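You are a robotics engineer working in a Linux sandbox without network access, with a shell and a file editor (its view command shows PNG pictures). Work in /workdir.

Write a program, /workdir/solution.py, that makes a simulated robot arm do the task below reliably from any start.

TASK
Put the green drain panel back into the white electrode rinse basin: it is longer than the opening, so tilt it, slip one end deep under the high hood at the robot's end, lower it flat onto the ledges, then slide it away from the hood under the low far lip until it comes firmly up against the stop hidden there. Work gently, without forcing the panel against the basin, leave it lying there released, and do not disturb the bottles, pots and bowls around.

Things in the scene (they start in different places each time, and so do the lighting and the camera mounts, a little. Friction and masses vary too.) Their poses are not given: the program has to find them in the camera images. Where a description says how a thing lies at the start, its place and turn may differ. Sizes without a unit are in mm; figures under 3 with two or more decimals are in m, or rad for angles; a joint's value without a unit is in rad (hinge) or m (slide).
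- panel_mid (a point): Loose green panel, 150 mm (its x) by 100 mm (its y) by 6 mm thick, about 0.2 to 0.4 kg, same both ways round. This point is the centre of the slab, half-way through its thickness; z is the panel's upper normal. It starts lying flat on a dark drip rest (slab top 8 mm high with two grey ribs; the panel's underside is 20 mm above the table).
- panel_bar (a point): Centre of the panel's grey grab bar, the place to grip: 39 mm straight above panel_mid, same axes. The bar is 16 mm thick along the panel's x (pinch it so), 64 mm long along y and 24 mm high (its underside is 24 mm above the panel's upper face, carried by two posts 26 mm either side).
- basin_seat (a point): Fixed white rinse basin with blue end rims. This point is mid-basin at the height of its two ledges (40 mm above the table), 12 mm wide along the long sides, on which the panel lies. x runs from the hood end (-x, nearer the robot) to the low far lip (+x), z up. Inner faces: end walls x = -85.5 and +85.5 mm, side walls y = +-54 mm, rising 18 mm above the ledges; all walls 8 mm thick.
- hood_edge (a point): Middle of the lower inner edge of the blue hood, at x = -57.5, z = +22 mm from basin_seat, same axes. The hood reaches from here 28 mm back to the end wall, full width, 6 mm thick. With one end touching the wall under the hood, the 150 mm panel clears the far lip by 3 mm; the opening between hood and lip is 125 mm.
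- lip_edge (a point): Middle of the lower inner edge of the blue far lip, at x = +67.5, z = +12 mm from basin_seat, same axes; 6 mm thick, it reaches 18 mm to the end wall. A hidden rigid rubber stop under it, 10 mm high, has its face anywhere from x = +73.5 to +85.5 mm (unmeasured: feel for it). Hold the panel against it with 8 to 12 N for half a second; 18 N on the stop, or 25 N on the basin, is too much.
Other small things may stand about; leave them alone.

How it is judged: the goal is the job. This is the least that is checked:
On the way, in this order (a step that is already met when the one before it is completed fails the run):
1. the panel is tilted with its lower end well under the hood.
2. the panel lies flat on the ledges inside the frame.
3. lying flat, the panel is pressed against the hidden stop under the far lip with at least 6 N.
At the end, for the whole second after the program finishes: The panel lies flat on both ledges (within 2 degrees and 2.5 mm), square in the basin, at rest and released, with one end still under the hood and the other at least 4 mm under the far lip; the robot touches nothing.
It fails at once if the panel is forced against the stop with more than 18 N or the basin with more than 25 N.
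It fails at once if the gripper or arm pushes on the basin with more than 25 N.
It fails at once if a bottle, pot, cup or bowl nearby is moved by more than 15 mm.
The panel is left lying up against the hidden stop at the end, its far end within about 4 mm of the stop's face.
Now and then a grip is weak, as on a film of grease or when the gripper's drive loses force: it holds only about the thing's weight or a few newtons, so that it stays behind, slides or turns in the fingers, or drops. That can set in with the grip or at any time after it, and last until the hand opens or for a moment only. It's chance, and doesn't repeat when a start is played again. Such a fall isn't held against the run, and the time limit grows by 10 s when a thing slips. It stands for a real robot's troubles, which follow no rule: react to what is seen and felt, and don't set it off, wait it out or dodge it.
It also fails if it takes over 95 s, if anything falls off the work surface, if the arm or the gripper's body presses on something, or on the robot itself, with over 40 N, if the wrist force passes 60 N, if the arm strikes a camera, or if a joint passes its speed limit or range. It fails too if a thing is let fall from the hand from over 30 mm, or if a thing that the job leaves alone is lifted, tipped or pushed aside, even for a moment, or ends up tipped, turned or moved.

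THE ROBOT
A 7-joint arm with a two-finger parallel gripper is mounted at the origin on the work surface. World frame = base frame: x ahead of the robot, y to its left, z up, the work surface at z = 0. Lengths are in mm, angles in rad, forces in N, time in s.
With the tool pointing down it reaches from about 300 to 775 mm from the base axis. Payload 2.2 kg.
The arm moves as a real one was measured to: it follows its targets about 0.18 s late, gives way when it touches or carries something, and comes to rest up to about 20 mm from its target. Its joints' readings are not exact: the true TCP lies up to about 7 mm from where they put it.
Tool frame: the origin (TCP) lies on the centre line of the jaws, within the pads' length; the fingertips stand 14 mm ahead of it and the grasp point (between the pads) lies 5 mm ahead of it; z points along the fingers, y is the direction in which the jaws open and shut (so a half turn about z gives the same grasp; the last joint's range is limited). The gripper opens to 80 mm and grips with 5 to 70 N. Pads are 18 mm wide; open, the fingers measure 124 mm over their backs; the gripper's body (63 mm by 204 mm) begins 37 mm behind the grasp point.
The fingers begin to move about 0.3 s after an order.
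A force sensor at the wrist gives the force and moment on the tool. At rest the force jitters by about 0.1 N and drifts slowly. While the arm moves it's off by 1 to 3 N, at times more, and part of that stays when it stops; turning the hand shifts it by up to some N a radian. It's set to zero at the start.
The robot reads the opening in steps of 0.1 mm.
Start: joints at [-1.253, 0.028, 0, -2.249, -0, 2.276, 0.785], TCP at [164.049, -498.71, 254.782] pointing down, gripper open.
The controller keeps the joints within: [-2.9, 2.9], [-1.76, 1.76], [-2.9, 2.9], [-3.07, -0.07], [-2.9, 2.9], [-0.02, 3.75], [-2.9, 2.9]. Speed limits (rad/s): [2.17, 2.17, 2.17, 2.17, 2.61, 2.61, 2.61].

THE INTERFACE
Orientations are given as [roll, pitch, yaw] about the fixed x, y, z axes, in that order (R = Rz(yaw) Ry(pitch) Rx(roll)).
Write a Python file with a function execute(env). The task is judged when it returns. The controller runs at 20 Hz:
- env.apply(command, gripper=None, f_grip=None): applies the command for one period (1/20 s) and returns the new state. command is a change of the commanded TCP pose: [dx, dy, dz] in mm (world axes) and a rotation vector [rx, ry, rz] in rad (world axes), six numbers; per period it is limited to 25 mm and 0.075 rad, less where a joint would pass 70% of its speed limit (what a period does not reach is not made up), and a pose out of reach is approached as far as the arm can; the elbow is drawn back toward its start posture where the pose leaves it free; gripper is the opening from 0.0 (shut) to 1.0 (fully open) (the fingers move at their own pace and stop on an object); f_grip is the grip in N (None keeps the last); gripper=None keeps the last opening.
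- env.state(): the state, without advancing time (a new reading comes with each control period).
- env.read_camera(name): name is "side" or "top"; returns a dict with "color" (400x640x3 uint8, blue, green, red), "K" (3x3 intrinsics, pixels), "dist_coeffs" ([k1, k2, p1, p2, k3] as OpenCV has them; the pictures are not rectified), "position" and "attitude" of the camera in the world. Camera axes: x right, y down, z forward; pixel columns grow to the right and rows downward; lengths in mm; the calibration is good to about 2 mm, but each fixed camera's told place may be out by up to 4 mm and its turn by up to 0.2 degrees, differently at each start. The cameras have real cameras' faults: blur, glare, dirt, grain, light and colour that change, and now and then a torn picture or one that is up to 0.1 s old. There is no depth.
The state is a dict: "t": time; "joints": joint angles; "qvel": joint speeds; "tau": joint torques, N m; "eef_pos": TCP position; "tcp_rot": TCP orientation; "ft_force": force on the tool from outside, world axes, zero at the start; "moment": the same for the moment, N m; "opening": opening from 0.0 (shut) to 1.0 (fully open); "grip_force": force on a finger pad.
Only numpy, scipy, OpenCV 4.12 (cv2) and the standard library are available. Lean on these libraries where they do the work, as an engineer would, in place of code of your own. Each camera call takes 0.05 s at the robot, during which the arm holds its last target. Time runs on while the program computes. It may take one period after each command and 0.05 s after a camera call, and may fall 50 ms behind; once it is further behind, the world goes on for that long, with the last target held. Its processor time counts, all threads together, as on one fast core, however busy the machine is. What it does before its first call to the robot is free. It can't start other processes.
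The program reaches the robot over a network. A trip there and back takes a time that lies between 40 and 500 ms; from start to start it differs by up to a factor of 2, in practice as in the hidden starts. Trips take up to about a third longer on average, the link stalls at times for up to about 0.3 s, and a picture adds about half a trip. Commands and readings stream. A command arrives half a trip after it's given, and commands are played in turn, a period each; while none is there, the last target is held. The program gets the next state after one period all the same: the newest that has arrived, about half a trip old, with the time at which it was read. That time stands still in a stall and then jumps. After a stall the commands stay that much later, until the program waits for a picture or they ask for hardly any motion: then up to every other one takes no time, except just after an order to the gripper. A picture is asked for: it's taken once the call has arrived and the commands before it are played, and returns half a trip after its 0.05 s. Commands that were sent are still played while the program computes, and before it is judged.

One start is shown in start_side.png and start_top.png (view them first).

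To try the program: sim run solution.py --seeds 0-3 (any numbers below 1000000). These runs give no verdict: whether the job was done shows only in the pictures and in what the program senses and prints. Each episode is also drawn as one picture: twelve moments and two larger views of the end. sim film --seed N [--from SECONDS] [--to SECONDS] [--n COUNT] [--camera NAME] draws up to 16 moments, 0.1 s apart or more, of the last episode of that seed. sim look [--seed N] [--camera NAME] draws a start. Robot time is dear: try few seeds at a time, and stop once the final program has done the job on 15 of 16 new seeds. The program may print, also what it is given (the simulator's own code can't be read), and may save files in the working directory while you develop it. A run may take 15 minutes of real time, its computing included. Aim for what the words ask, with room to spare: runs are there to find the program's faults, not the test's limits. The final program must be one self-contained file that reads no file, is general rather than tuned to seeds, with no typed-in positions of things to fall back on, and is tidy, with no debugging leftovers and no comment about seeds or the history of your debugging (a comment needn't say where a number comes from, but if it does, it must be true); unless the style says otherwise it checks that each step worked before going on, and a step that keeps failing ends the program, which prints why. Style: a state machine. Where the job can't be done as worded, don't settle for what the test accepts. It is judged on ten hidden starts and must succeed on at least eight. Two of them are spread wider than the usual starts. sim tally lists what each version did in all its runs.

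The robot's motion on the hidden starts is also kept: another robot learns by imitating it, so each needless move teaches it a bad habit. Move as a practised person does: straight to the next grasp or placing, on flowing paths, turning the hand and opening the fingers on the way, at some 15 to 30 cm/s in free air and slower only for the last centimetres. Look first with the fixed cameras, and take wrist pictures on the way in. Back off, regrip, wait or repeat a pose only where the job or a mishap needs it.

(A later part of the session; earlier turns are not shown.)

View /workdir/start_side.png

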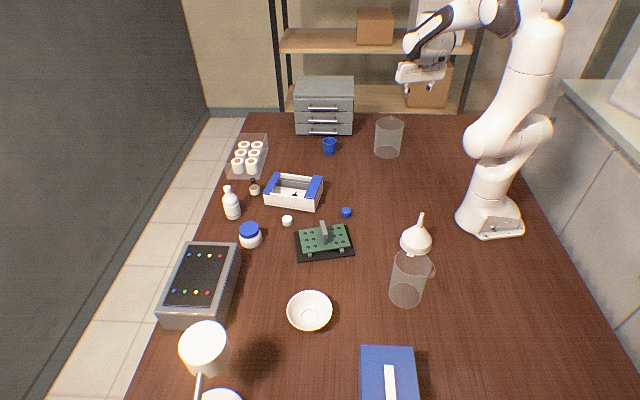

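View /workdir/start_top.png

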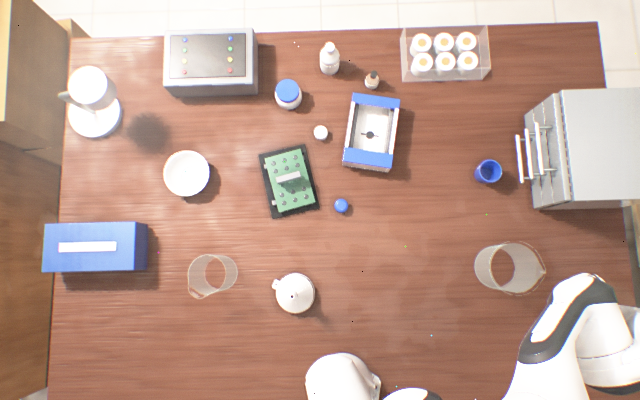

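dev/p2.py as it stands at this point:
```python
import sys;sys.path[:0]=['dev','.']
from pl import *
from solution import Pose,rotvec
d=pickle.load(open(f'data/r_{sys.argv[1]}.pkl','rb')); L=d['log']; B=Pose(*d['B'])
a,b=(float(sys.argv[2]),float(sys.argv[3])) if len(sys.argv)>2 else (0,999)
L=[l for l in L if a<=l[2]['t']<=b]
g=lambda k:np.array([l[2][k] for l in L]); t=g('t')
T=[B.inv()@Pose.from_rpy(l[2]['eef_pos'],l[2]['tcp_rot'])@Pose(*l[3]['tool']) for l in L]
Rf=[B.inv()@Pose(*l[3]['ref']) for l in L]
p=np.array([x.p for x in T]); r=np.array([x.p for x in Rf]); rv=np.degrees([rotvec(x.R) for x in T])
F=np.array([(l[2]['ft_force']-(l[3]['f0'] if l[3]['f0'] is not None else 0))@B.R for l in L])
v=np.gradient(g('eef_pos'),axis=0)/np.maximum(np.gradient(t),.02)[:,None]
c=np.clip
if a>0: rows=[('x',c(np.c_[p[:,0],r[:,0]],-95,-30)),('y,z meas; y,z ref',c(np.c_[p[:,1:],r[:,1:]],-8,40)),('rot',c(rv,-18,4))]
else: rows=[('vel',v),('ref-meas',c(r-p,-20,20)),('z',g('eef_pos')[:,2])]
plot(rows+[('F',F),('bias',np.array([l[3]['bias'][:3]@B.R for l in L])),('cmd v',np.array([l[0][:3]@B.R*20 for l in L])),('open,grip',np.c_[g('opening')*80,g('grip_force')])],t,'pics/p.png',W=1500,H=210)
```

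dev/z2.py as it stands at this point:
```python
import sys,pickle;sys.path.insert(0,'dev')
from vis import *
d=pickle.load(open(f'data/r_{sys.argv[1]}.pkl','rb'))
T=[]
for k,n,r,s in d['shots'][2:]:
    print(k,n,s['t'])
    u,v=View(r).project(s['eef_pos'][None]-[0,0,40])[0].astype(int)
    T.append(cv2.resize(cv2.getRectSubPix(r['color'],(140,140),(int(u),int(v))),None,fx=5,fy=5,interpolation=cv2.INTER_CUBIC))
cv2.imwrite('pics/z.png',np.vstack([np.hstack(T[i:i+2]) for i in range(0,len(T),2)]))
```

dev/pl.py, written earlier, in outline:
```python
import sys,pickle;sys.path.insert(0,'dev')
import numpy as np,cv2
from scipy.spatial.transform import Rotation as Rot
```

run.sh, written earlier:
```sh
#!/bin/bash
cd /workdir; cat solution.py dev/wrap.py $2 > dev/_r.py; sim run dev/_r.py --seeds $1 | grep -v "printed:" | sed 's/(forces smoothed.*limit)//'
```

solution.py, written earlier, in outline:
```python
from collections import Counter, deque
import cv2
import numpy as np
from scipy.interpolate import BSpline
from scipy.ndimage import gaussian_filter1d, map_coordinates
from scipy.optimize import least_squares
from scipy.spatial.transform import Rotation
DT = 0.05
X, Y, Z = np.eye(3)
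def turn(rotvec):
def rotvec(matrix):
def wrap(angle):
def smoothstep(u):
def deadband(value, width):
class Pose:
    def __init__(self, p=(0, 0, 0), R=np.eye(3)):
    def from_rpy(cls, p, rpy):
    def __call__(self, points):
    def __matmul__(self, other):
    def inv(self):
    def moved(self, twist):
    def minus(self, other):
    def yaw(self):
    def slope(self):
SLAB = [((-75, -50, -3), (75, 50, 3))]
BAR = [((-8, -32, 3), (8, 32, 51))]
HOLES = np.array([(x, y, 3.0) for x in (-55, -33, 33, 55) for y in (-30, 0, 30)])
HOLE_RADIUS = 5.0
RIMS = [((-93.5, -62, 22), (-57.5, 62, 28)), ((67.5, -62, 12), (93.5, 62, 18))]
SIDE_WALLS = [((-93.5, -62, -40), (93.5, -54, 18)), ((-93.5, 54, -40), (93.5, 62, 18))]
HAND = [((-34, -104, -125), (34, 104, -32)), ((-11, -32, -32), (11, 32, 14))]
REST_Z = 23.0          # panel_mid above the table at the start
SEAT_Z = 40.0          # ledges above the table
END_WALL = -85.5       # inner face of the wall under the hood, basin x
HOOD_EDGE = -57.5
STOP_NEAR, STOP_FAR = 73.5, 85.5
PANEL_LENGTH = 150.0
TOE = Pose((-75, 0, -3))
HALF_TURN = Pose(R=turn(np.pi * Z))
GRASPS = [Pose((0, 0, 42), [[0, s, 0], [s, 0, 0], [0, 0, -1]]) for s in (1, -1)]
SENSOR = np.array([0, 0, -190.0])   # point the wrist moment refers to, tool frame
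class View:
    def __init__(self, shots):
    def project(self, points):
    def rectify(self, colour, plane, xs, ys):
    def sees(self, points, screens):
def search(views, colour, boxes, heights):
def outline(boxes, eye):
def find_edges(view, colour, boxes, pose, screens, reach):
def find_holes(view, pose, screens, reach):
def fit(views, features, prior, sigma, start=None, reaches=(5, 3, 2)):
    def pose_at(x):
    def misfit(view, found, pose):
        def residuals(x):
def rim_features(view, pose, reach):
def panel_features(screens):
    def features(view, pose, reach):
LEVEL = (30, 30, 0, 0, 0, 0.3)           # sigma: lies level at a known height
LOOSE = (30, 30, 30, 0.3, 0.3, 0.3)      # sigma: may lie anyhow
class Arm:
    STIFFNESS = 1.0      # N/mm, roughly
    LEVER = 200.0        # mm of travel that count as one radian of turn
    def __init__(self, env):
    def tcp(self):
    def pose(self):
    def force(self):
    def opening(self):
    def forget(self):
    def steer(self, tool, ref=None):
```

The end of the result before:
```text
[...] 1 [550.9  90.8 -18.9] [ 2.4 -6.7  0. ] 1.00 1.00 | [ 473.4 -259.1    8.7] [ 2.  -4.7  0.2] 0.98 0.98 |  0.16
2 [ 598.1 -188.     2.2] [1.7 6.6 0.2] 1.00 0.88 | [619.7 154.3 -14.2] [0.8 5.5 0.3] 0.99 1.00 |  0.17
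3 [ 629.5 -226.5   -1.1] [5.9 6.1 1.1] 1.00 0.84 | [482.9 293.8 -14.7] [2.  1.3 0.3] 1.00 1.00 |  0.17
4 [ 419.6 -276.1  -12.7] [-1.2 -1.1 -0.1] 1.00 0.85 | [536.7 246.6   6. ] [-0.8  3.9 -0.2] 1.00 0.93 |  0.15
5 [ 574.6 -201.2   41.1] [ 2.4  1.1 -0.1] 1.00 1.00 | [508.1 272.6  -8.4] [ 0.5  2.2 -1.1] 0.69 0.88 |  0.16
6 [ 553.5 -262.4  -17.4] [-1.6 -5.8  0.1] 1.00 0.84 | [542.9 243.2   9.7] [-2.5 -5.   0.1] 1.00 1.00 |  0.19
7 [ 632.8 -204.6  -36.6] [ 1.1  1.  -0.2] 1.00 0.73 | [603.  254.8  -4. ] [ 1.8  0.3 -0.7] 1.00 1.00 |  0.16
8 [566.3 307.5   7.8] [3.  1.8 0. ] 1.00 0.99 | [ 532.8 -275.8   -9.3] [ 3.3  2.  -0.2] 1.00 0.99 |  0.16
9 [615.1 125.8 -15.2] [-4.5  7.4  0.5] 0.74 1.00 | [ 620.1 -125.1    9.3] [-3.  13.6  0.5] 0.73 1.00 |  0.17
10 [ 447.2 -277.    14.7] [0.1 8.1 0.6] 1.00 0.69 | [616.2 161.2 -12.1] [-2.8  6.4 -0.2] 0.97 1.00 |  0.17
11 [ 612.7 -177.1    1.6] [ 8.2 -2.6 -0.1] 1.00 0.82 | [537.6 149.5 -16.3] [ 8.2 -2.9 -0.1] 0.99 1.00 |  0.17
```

```bash
cd /workdir; dev/run.sh 0-2
```

```text
seed 0: ran (30.53 s, 0.33 s of it while the program computed)
  peaks : {'wrist_N': 10.62, 'joint_speed': 0.49}
      0.0 s  look
      0.8 s  reach
      5.7 s  grip
      7.2 s  carry
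     10.3 s  sight
    DBG sight [0.47 1.  ] [-4.1 -6.9 -2.5] [-0.3  0.3  0.1]
     11.7 s  insert
    DBG wall [-84.6   0.5   3. ] [ 3.   0.8 -0.1]
     17.1 s  flatten
    DBG flat [-86.6  -1.5  -1.7] [-0.4 -1.1 -0.1] [ 3.6 -0.7  1.6]
     20.0 s  push
    DBG stop [-65.5   1.3   1.1] [-0.3  0.7  0. ] [-9.9 -3.   5.3] 9.2 8
     25.6 s  release
     27.7 s  check
    DBG check [0.47 0.59] [9.6 5.2 3.2] [ 0.1  0.5 -0.3] [9.5 0.  3. ]
    Done: the panel lies against the stop.
    LOG 2732_276 lag 11 [506. 271.  40.] -16
seed 1: ran (32.85 s, 0.42 s of it while the program computed)
  peaks : {'wrist_N': 10.24, 'joint_speed': 0.44}
      0.0 s  look
      0.8 s  reach
      5.8 s  grip
      7.3 s  carry
     10.2 s  sight
    DBG sight [0.18 0.73] [-7.  -0.6 -3.6] [0.1 0.1 0.2]
     11.6 s  insert
             insert failed: the panel landed on a side wall
     13.4 s  back_out
     14.2 s  sight
    DBG sight [0.18 0.77] [0.4 5.3 3.3] [0.1 0.2 0. ]
     15.5 s  insert
    DBG wall [-85.8  -2.5   2.7] [ 2.9 -0.4 -0.2]
     20.8 s  flatten
    DBG flat [-88.8  -1.9   1.2] [ 0.7 -0.6  0.2] [3.7 0.6 2.5]
     23.4 s  push
    DBG stop [-78.2  -6.4   1.9] [0.1 0.7 0. ] [-8.8 -2.5  4.5] 8.9 6
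     28.0 s  release
     30.1 s  check
    DBG check [0.   0.57] [-3.4 -1.5  3.5] [-0.  -0.8 -0.1] [-3.2  0.   3. ]
    Done: the panel lies against the stop.
    LOG 2582_374 lag 10 [ 474. -261.   40.] 9
seed 2: ran (26.17 s, 0.33 s of it while the program computed)
  peaks : {'wrist_N': 10.95, 'joint_speed': 0.31}
      0.0 s  look
      0.7 s  reach
      5.3 s  grip
      6.8 s  carry
      9.5 s  sight
    DBG sight [0.53 1.  ] [-0.3 -2.9 -1. ] [ 0.   0.  -0.1]
     10.7 s  insert
    DBG wall [-84.3  -0.3   2.8] [ 2.9  0.2 -0.3]
     15.3 s  flatten
    DBG flat [-86.   -2.1  -0.9] [-0.7 -0.9 -0. ] [ 3.7 -0.8  1.8]
     17.8 s  push
    DBG stop [-73.    0.7   2.5] [-0.2  1.   0.1] [-9.6 -1.8  4.9] 8.8 6
     21.9 s  release
     23.9 s  check
    DBG check [0.23 0.55] [2.5 2.9 2.9] [ 0.1 -0.  -0. ] [ 2. -0.  3.]
    Done: the panel lies against the stop.
    LOG 2678_554 lag 9 [620. 157.  40.] -14
seed 0 drawn, picture: /workdir/pics/film_16_0.png
seed 1 drawn, picture: /workdir/pics/film_16_1.png
seed 2 drawn, picture: /workdir/pics/film_16_2.png
3 run
```

```bash
cd /workdir; python3 dev/p2.py 2582_374 0 12; mv pics/p.png pics/p0.png;  python3 dev/p2.py 2582_374 9 31; python3 dev/z2.py 2582_374
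```

View /workdir/pics/p0.png

View /workdir/pics/p.png

View /workdir/pics/z.png

```text
189 top 11.075
189 side 11.6
246 top 15.075
246 side 15.5333
537 top 30.775
537 side 31.2917
```

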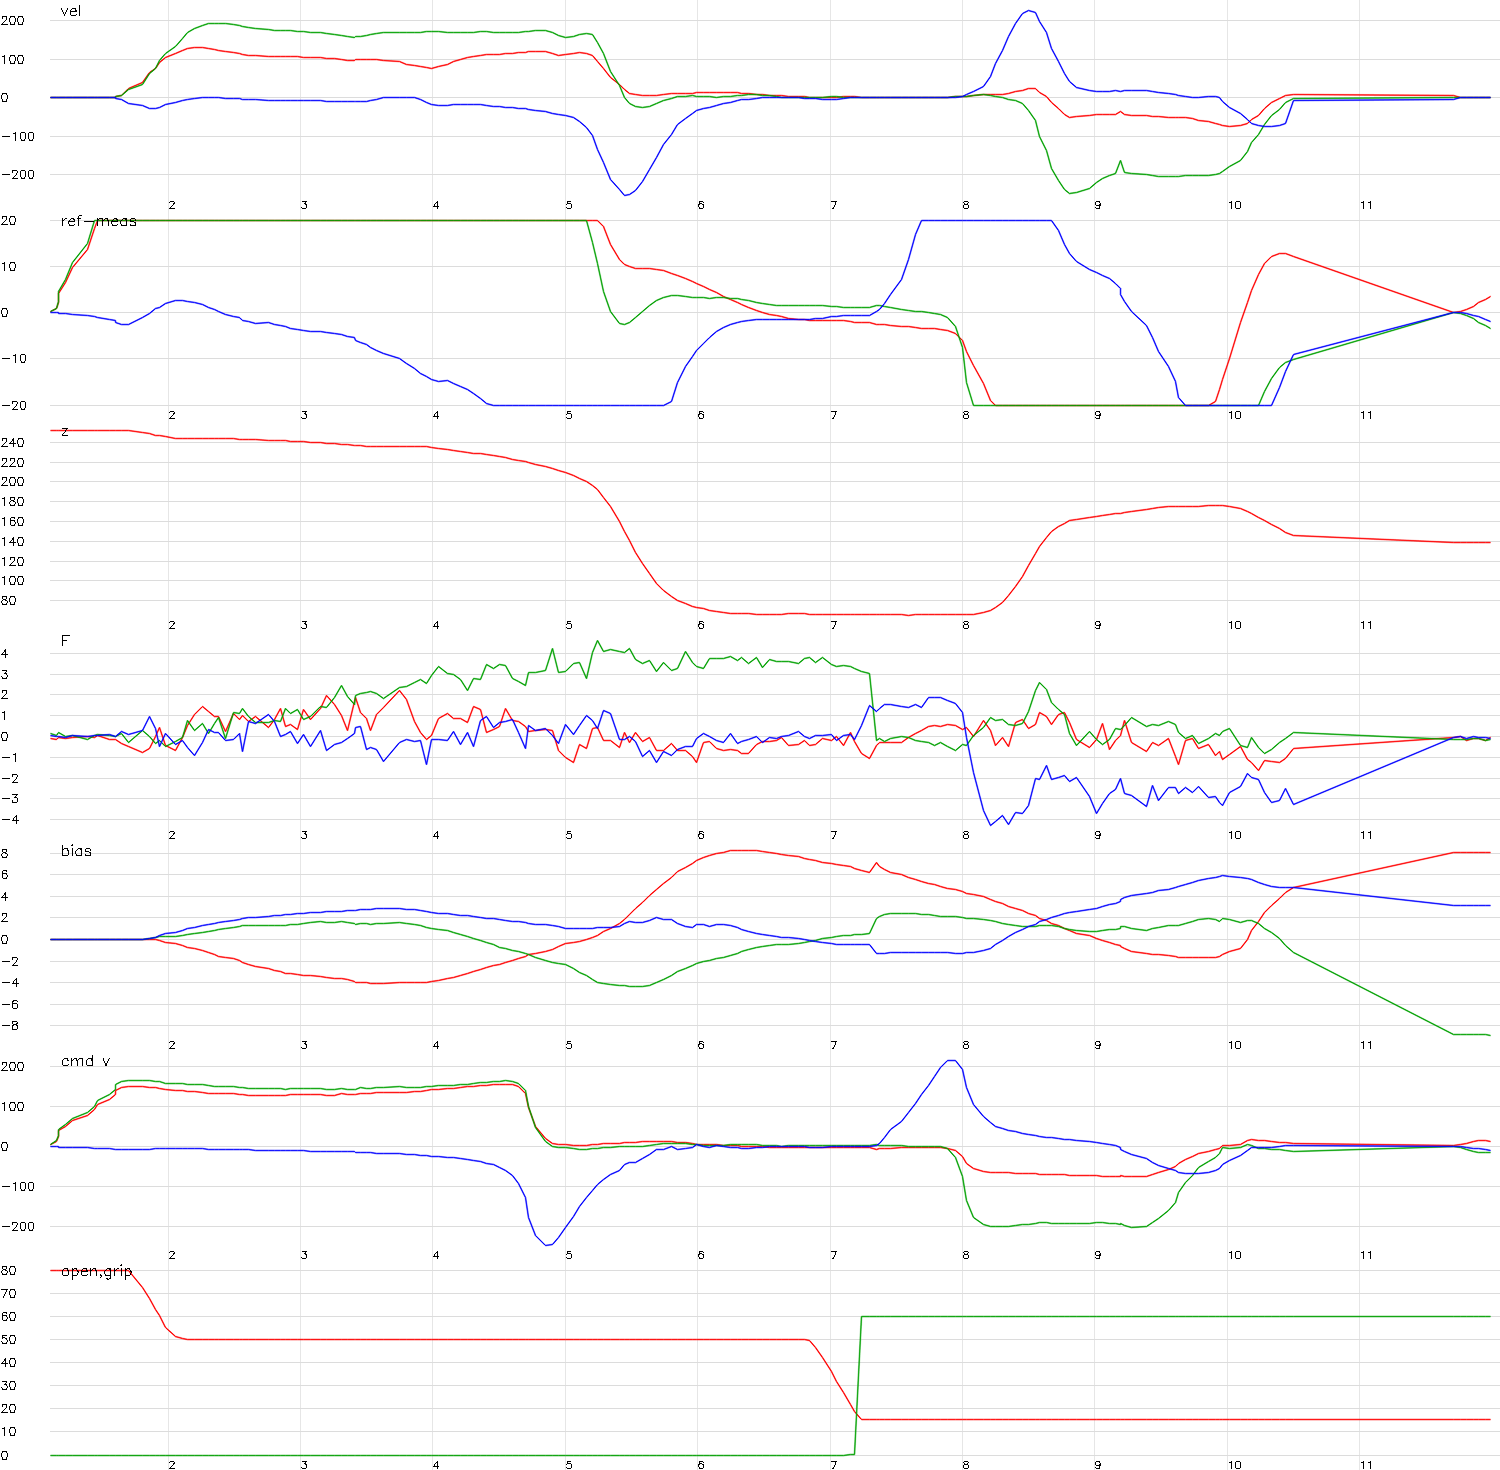

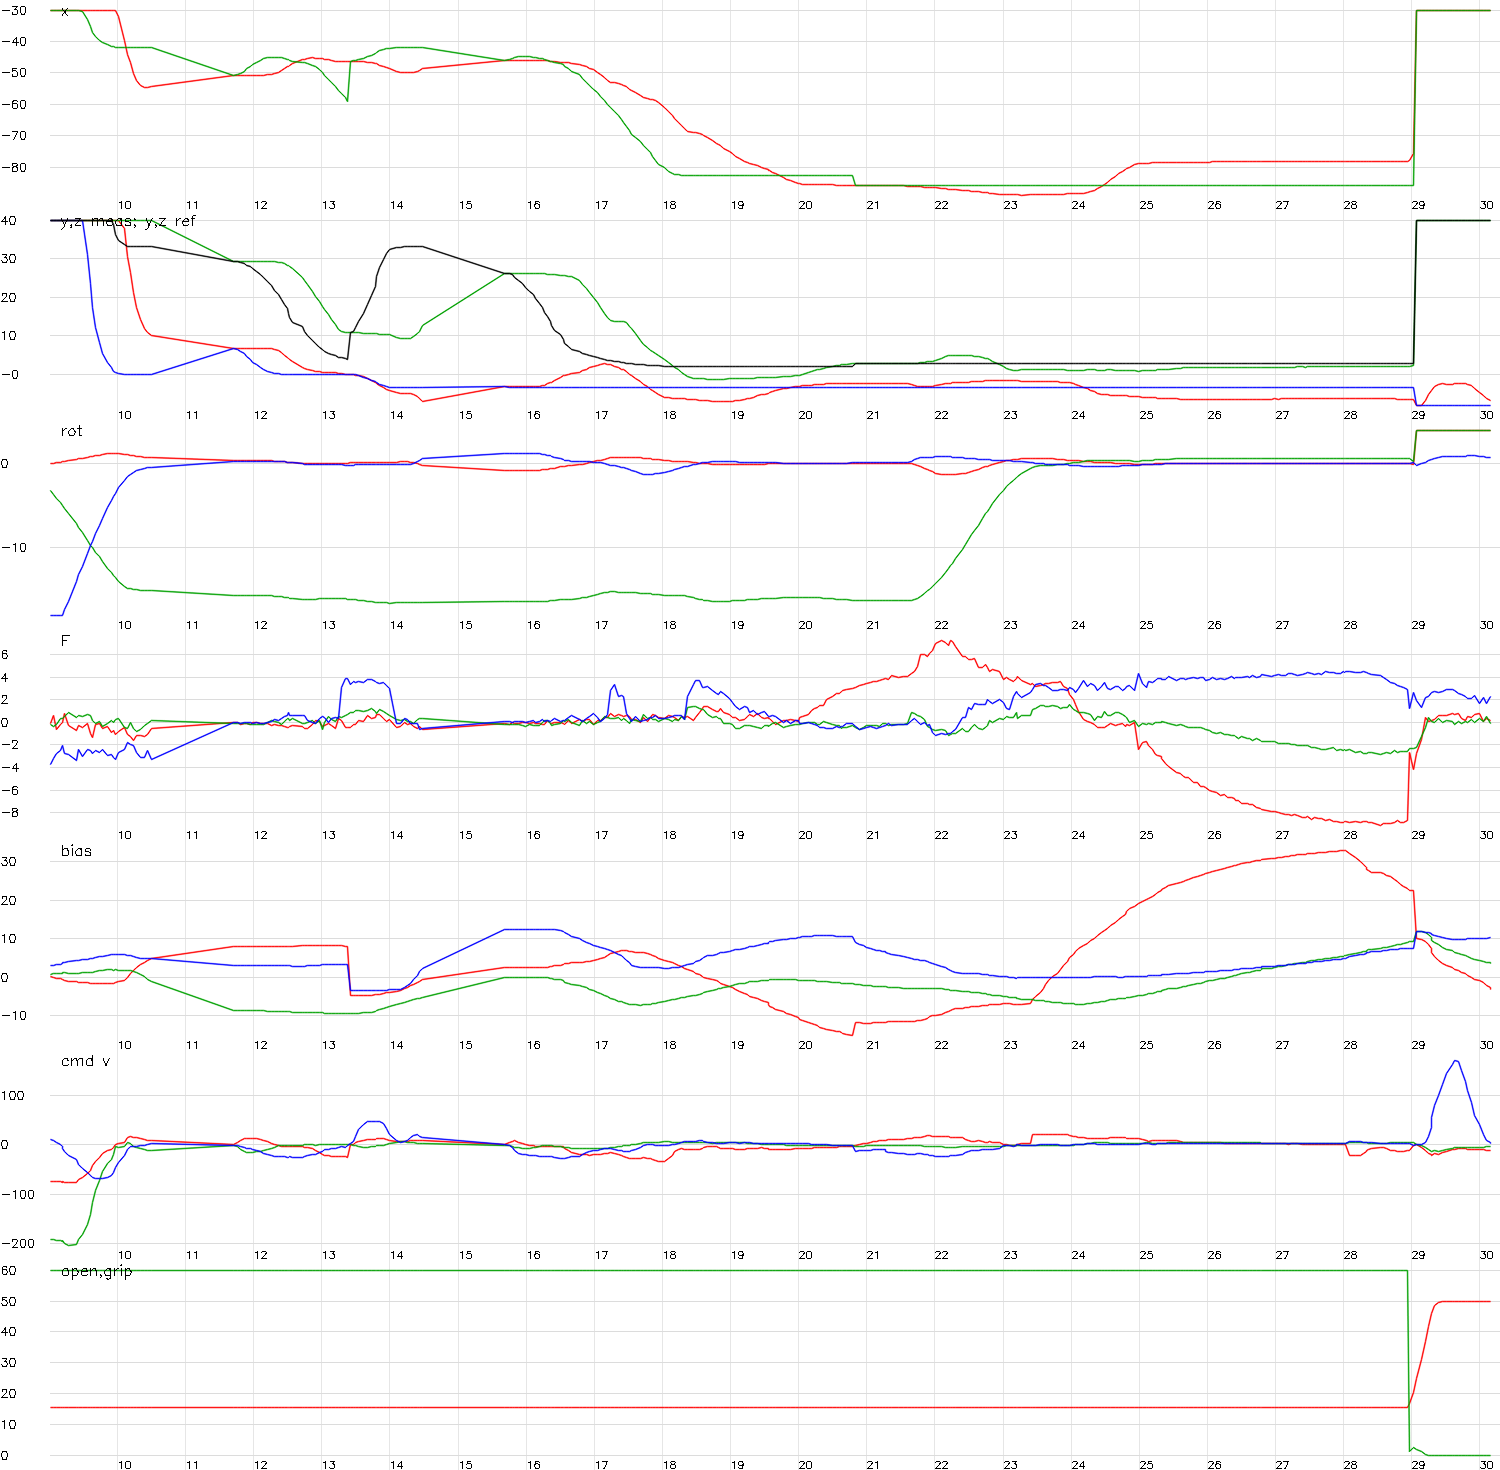

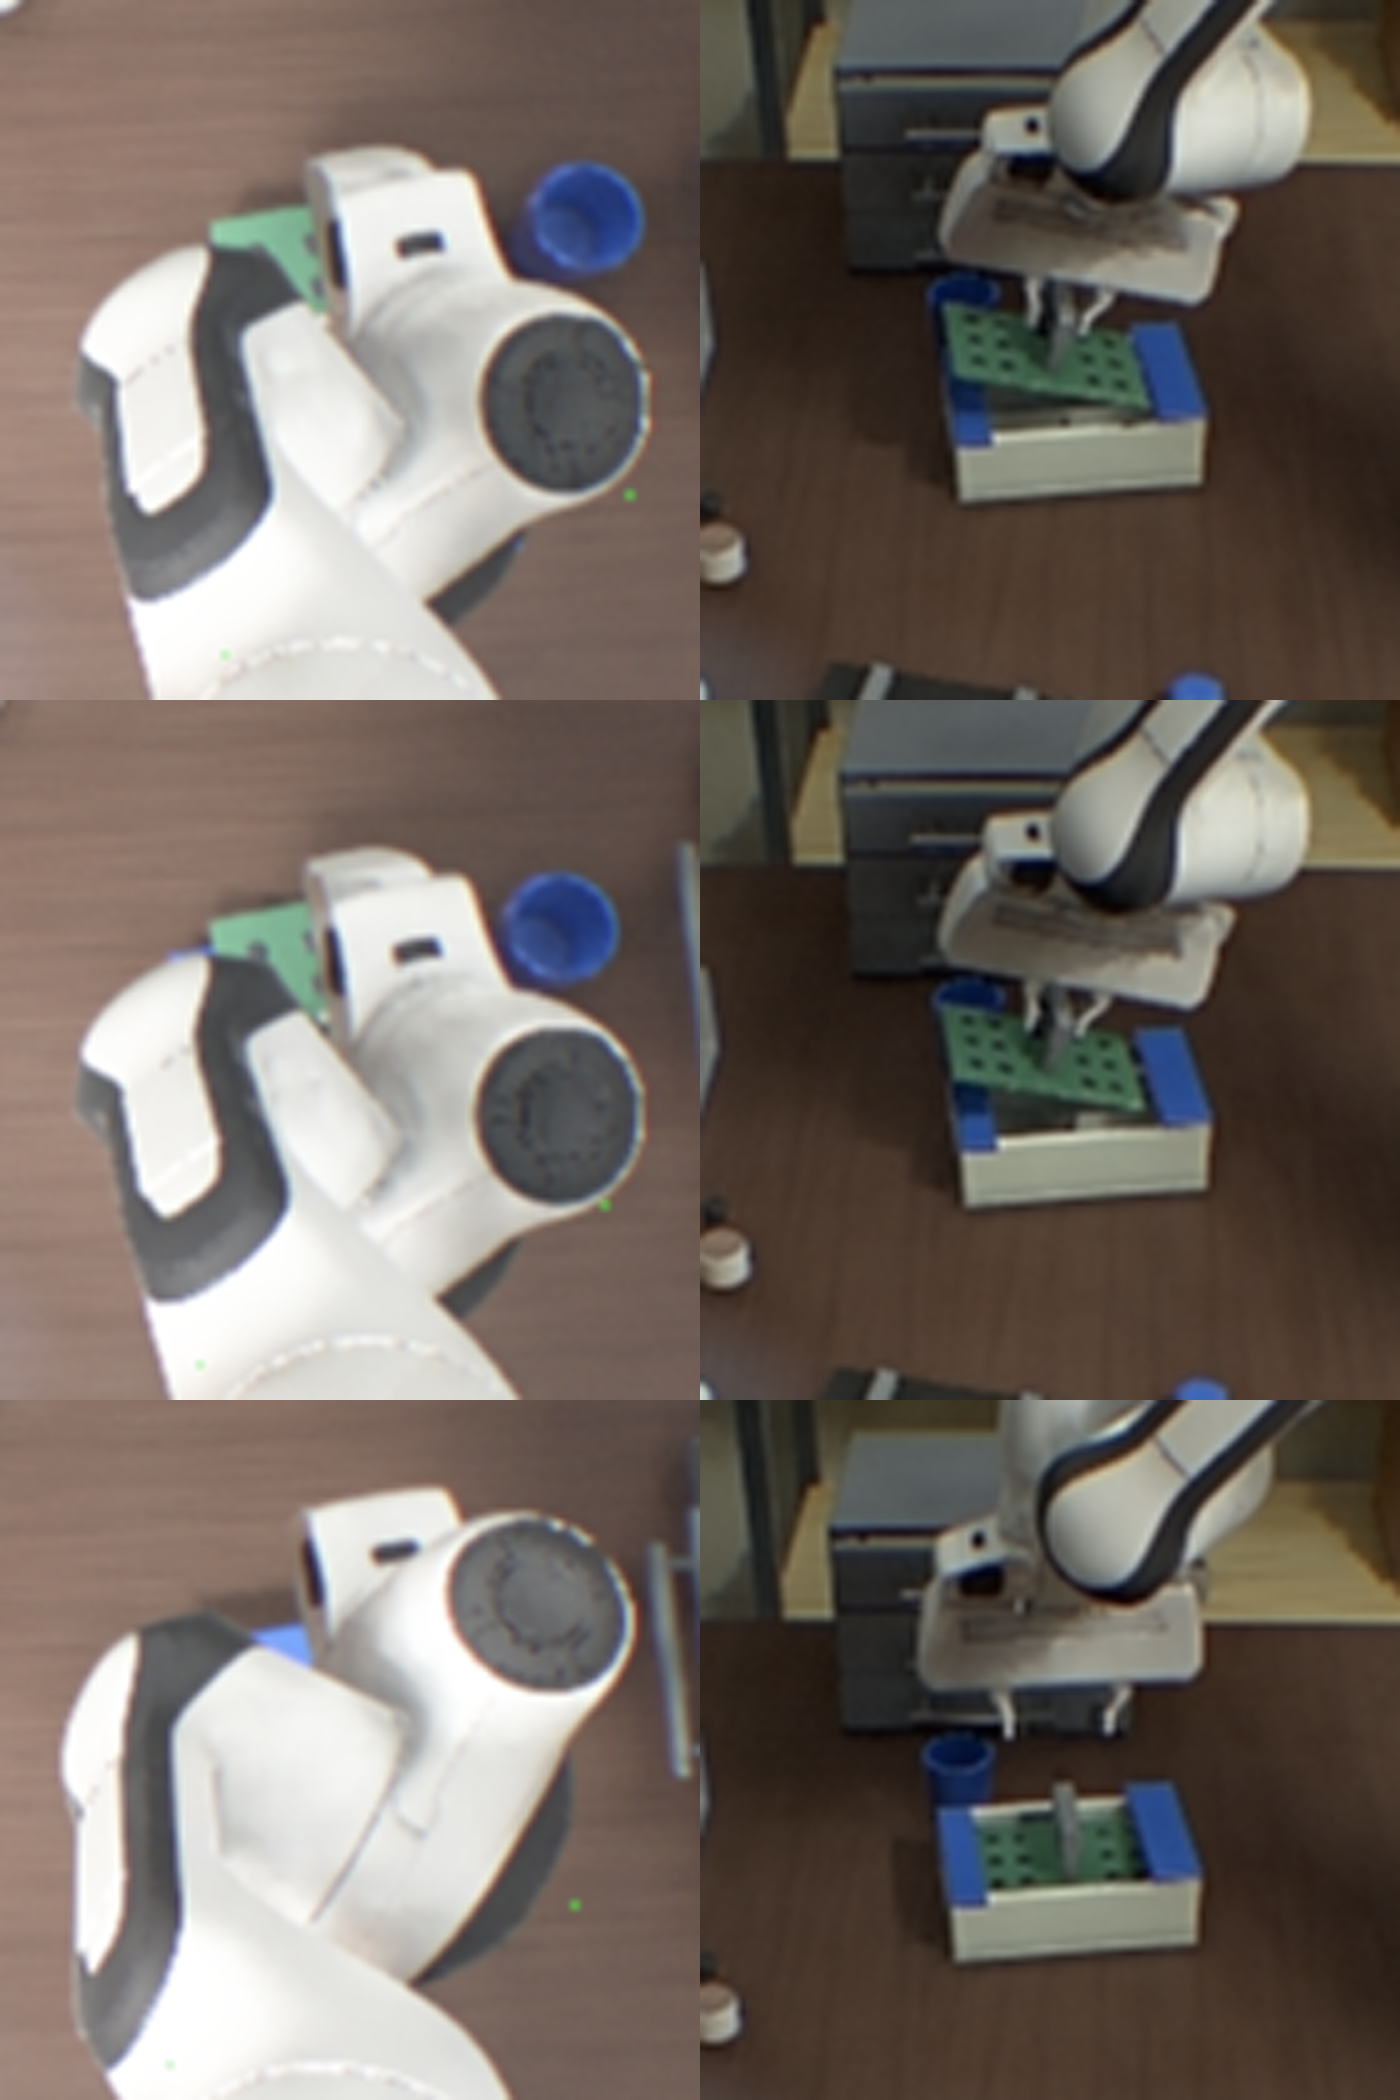

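```bash
cd /workdir; cat > dev/id2.py <<'E'
import sys,pickle,glob;sys.path[:0]=['dev','.']
from solution import *
from pl import plot
np.set_printoptions(precision=3,suppress=True,linewidth=150)
DH=[(0,.333,0),(0,0,-1),(0,.316,1),(.0825,0,1),(-.0825,.384,-1),(0,0,1),(.088,0,1)]
def fk(q):
    T=Pose(); ax=[];o=[]
    for (a,d,al),qi in zip(DH,q):
        T=T@Pose((a,0,0),turn(al*np.pi/2*X))@Pose((0,0,d),turn(qi*Z)); ax.append(T.R[:,2]);o.append(T.p)
    return T,np.array(ax),np.array(o)
def jac(q,p):
    T,ax,o=fk(q); return np.vstack([np.cross(ax,p-o).T,ax.T])
def load(fn):
    d=pickle.load(open(fn,'rb')); L=d['log']
    g=lambda k:np.array([l[2][k] for l in L]); t=g('t')
    c=Pose.from_rpy([164.049,-498.71,254.782],[np.pi,0,-1.253]); C=[]
    for l in L: c=c.moved(l[0]); C.append(c)
    trip=np.median([d['shots'][i+1][3]['t']-d['shots'][i][3]['t'] for i in range(0,len(d['shots'])-1,2)])-.05
    cuts=sorted(set([s[0] for s in d['shots']]+[len(L)])); play=np.zeros(len(L))
    for a,b in zip(cuts,cuts[1:]):
        k=np.arange(a,b); play[a:b]=k*DT+np.percentile(t[a:b]-k*DT,70)+trip-DT
    play=np.maximum.accumulate(play)
    F=g('ft_force');M=g('moment')
    f0=np.array([l[3].get('f0') if l[3].get('f0') is not None else np.zeros(3) for l in L])
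    return dict(t=t,play=play,C=C,q=g('joints'),qd=g('qvel'),tau=g('tau'),X=[Pose.from_rpy(l[2]['eef_pos'],l[2]['tcp_rot']) for l in L],F=F,M=M,hold=g('opening')<.25,trip=trip,f0=f0)
if __name__=='__main__':
  for fn in sorted(glob.glob('data/r_*.pkl')):
    D=load(fn); print(fn,D['trip'],fk(D['q'][50])[0].inv()(D['X'][50].p/1000))
    t=D['t']; Kq=np.diag([40,30,50,25,35,25,10.]);Kx=np.diag([750,750,750,15,15,15.])
    Dq=np.diag([4,6,5,5,3,2,1.]);Dx=np.diag([37,37,37,2,2,2.])
    T=[]
    for i in range(len(t)):
        k=np.interp(t[i],D['play'],np.arange(len(t))); a=int(k); b=min(a+1,len(t)-1)
        c=D['C'][a].moved(D['C'][b].minus(D['C'][a])*(k-a)); e=c.minus(D['X'][i]); e[:3]/=1000
        J=jac(D['q'][i],D['X'][i].p/1000); 
        T.append((Kq+J.T@Kx@J)@np.linalg.pinv(J)@e-(Dq+J.T@Dx@J)@D['qd'][i])
    T=np.array(T)
    plot([(f'j{j+1}',np.c_[np.clip(T[:,j],-5,5),np.clip(D['qd'][:,j]*30,-3,3)]) for j in range(7)]+[('F',D['F'])],t,'pics/id_'+fn[7:-4]+'.png',W=1900,H=200)
E
python3 dev/id2.py
```

View /workdir/pics/id_2582_374.png

```text
data/r_2582_374.pkl 0.4375000000000007 [-0.    -0.     0.206]
data/r_2678_554.pkl 0.35830000000000056 [ 0.    -0.     0.206]
data/r_2732_276.pkl 0.4416999999999998 [ 0.    -0.     0.206]
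```

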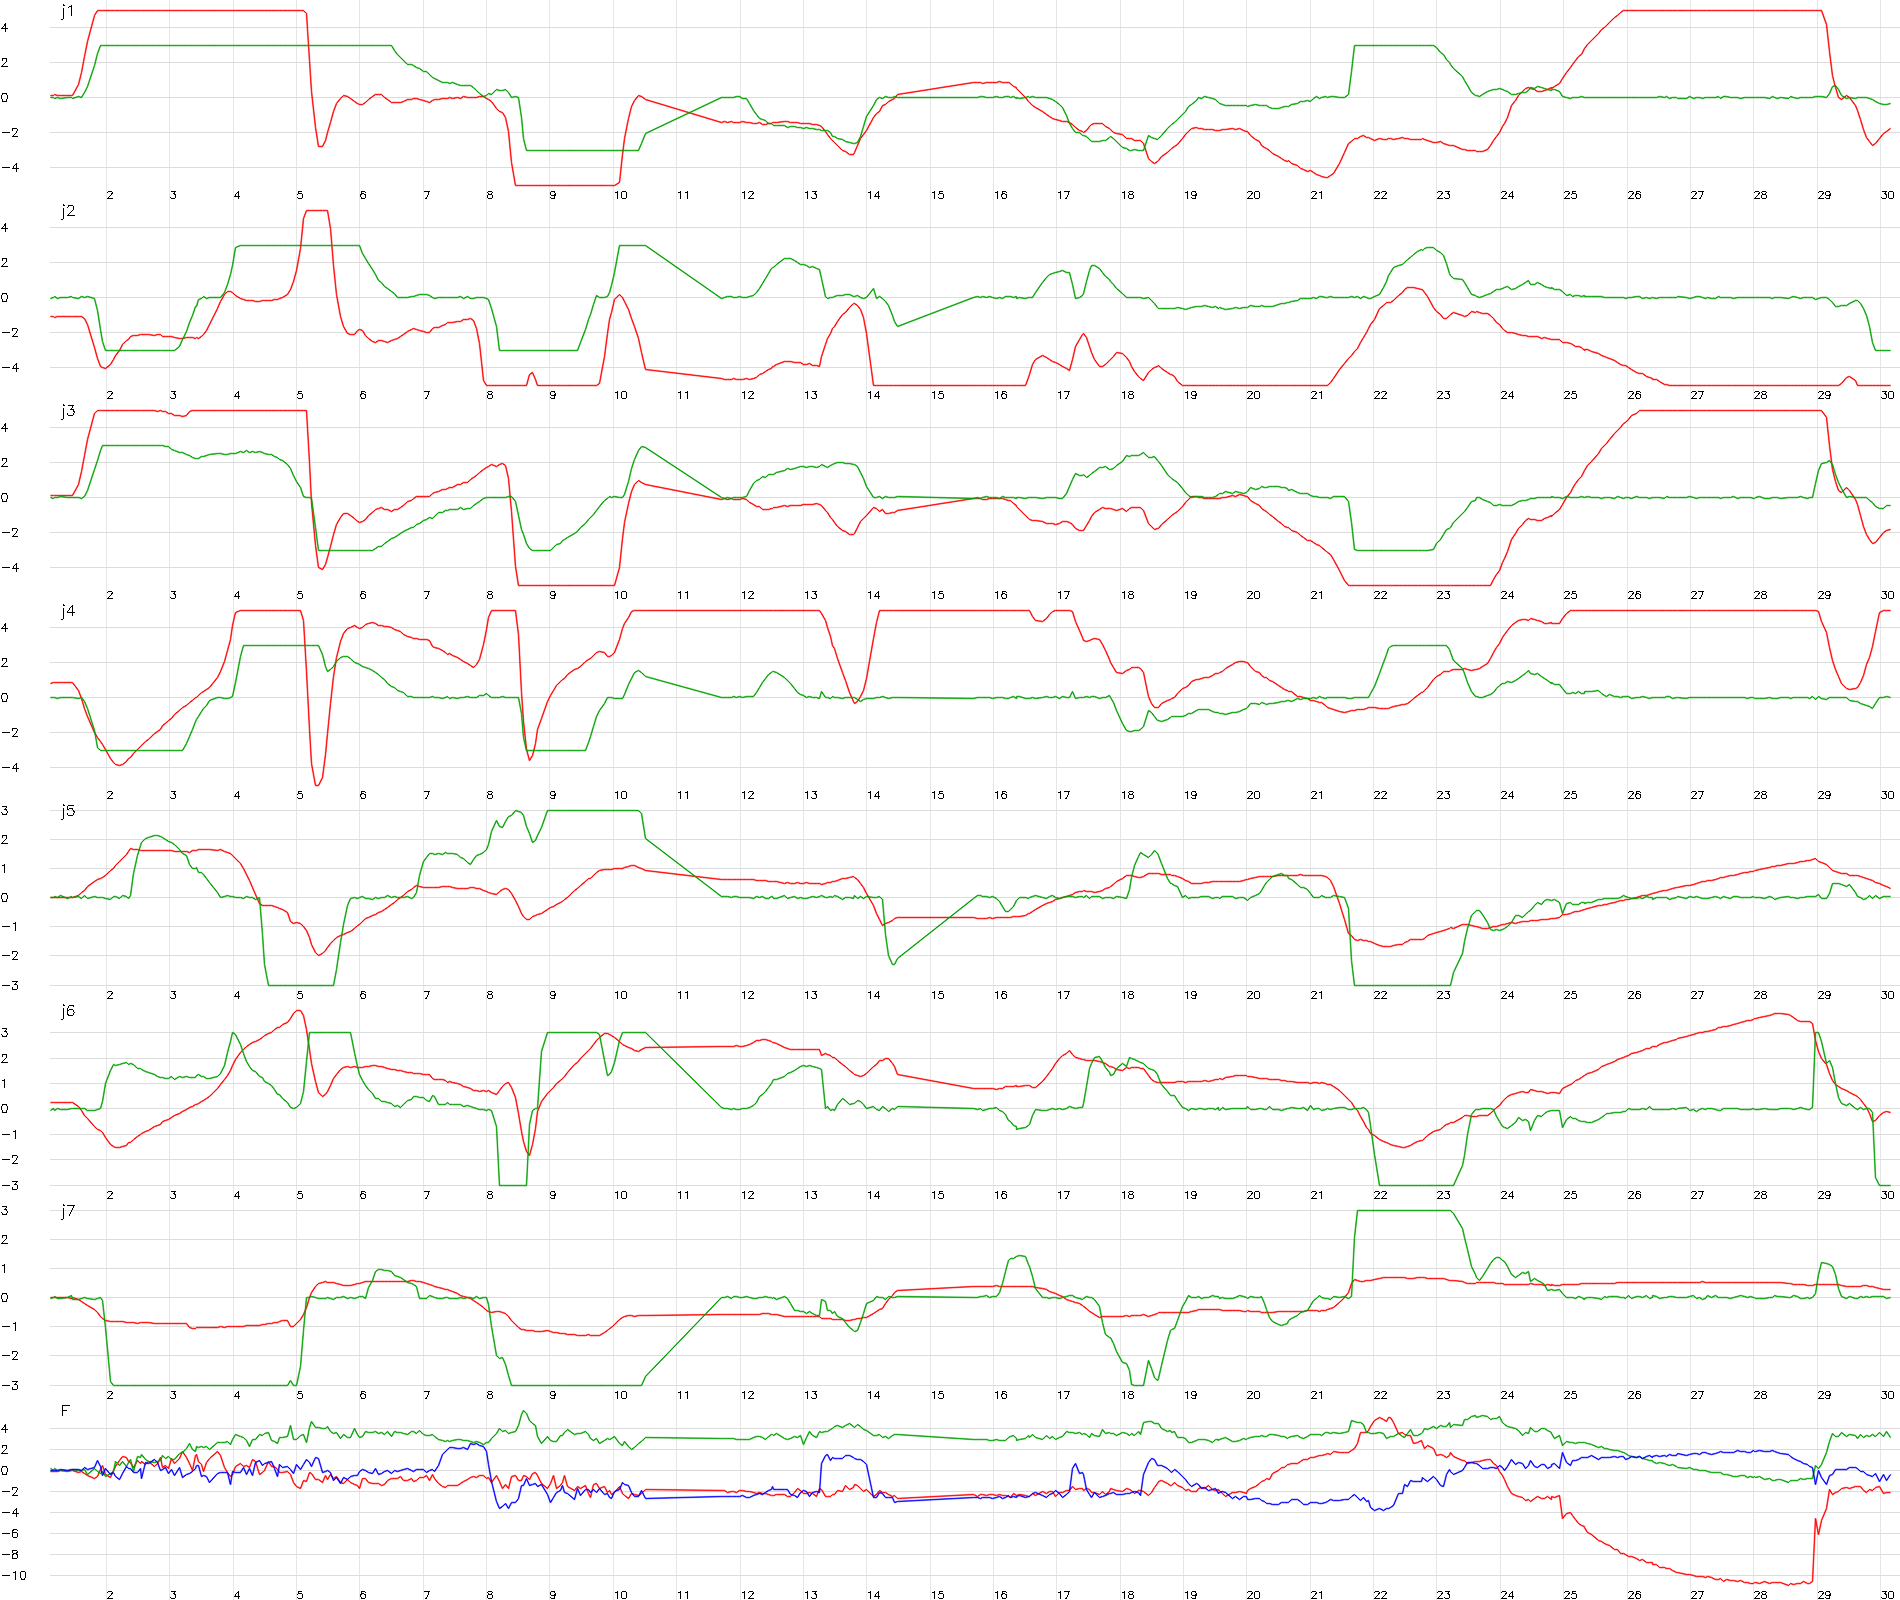

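```bash
cd /workdir; cat > dev/id3.py <<'E'
import sys;sys.path[:0]=['dev','.']
from id2 import *
S=[]
for fn in sorted(glob.glob('data/r_*.pkl')):
    D=load(fn); t=D['t']; n=len(t)
    ih=np.argmax(D['hold']); 
    i0=[i for i in range(n) if np.any(D['f0'][i]!=D['f0'][max(i-1,0)])]  # tare indices
    w=(D['F'][ih-8:ih-2,2].mean()-D['f0'][i0[1],2]); print('weight',w)
    M0=D['M'][i0[-1]]; il=ih+np.argmax(D['F'][ih:,2]<D['F'][ih-5,2]-1.5)
    for i in range(n):
        if i and t[i]<=t[i-1]: continue
        k=np.interp(t[i],D['play'],np.arange(n)); a=int(k); b=min(a+1,n-1)
        c=D['C'][a].moved(D['C'][b].minus(D['C'][a])*(k-a)); e=c.minus(D['X'][i]); e[:3]/=1000
        vc=D['C'][b].minus(D['C'][max(a-1,0)])/(2*DT); vc[:3]/=1000
        J=jac(D['q'][i],D['X'][i].p/1000)
        W=np.zeros(6)
        if i>=il and D['hold'][i]:
            W[2]=-w; W[3:]=np.cross(D['X'][i].R[:,2]*.035,W[:3])
            if i>=i0[1]:
                f=D['F'][i]-D['f0'][i]; W[:3]+=f; W[3:]+=np.cross(D['X'][i].R[:,2]*.047,f)
        elif i>=ih: continue
        j0,j1=max(i-2,0),min(i+2,n-1)
        S.append((e,vc,J,D['qd'][i],W,(D['qd'][j1]-D['qd'][j0])/max(t[j1]-t[j0],.05),D['X'][i].R[:,2],t[i]+100*len({*[]})))
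e,vc,J,qd,W,qdd,tz,tt=[np.array(x) for x in zip(*S)]
sg=np.zeros_like(qd)
for i in range(len(qd)): sg[i]=np.where(abs(qd[i])>.008,np.sign(qd[i]),sg[i-1]*.5)
stuck=(abs(qd)<=.008)
Kq=np.array([40,30,50,25,35,25,10.])
def model(x):
    kx,kr,ks=x[:3]; f=x[3:10]; lagk,gz,ms=x[10:13]; g=x[13:20]; dq=x[20]
    K=np.diag(Kq*ks)+np.einsum('nai,a,naj->nij',J,np.r_[[kx*100]*3,[kr*10]*3],J)
    C=J@np.linalg.inv(K); acc=np.einsum('nai,ni->na',J,qdd)
    Wx=W.copy(); Wx[:,2]+=gz; Wx[:,:3]-=ms*acc[:,:3]
    tau=f*sg+g+dq*qd*[4,6,5,5,3,2,1]-np.einsum('nai,na->ni',J,Wx)
    return np.einsum('nai,ni->na',C,tau)+lagk*np.einsum('nai,ni->na',J,qd)
v=np.linalg.norm(vc[:,:3],axis=1)
wt=1/(1+v/.04)/(1+stuck.sum(1))
def res(x): return np.r_[((model(x)-e)*[1000,1000,1000,200,200,200]*wt[:,None]).ravel(),x[13:20]*5,(x[2]-1)*100]
x0=np.r_[4,1.5,1,np.ones(7)*.7,.1,0,5,np.zeros(7),1]
r=least_squares(res,x0,loss='soft_l1',f_scale=.7); x=r.x
print(x[:3],x[3:10],x[10:13],x[13:20],x[20:])
m=model(x); sl=v<.04
print('raw',e[sl].std(0)*1000,'res',(m-e)[sl].std(0)*1000)
plot([(n,np.clip(np.c_[e[:,k],m[:,k]]*1000,-35,35)) for k,n in enumerate('xyzabc')],np.arange(len(e))*DT,'pics/p.png',W=1900)
E
python3 dev/id3.py
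```

View /workdir/pics/p.png

```text
weight 2.4174296347956585
weight 4.218441714103785
weight 4.033818512011961
[3.303 0.93  0.995] [0.48  0.854 0.684 0.991 0.914 0.524 0.389] [ 0.118 -1.365  5.598] [-0.489 -0.756  0.079  0.171 -0.034  0.016  0.006] [0.483]
raw [ 9.725  4.424  5.136 14.38  26.023 13.018] res [ 3.079  1.484  2.142  6.724  7.954 11.283]
```

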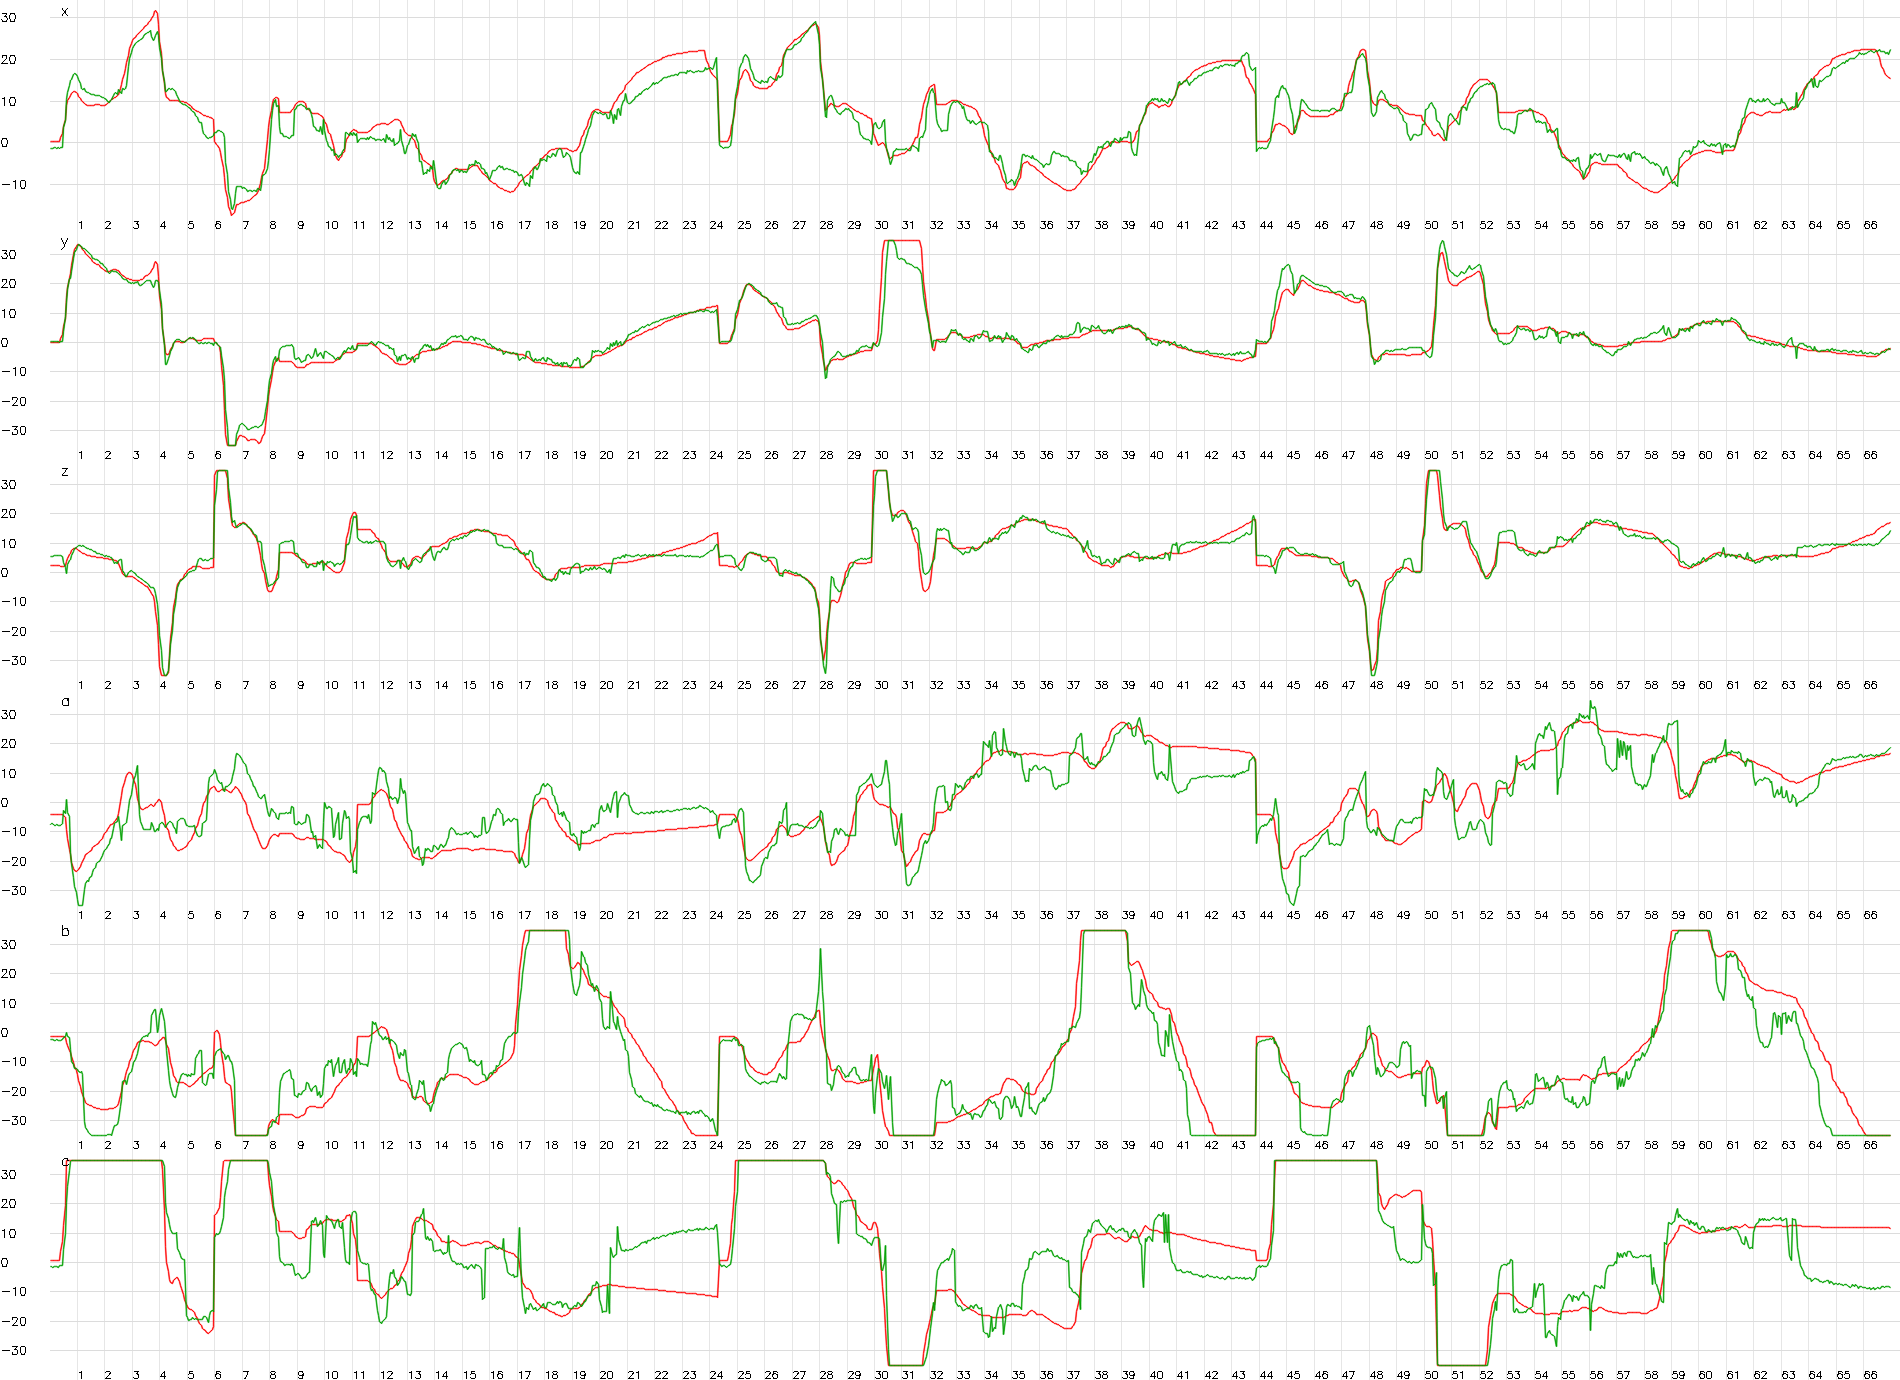

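```bash
cd /workdir; for off in 0 0.1 0.05; do sed "s|K=np.diag(Kq\*ks)+np.einsum('nai,a,naj->nij',J,\(.*\),J)|Js=J.copy(); Js[:,:3]+=np.cross(J[:,3:],(-$off*tz)[:,:,None],axis=1); K=np.diag(Kq*ks)+np.einsum('nai,a,naj->nij',Js,\1,Js)|; s|x\[13:20\]\*5|x[13:20]*30|" dev/id3.py > dev/id4.py; echo "print(r.cost)" >> dev/id4.py; python3 dev/id4.py | tail -3; done
```

```text
[3.326 0.937 0.988] [0.477 0.855 0.682 0.983 0.923 0.52  0.392] [ 0.119 -1.967  5.639] [-0.375 -0.41  -0.008 -0.025  0.006 -0.027 -0.   ] [0.469]
raw [ 9.725  4.424  5.136 14.38  26.023 13.018] res [ 3.076  1.473  2.154  6.711  7.975 11.243]
510.3768419243219
[4.281 1.703 0.991] [0.489 1.081 0.539 1.033 0.881 0.554 0.504] [ 0.123 -2.491  5.739] [-0.538 -0.56  -0.019 -0.048 -0.006 -0.075  0.026] [0.487]
raw [ 9.725  4.424  5.136 14.38  26.023 13.018] res [ 3.114  1.545  2.131  7.149  8.333 10.06 ]
494.2876332876028
[3.81  1.21  0.988] [0.488 0.94  0.624 1.04  0.897 0.515 0.432] [ 0.12  -2.204  5.679] [-0.447 -0.493 -0.013 -0.036 -0.001 -0.046  0.01 ] [0.49]
raw [ 9.725  4.424  5.136 14.38  26.023 13.018] res [ 3.094  1.486  2.115  6.786  8.185 10.53 ]
492.2202106094869
```

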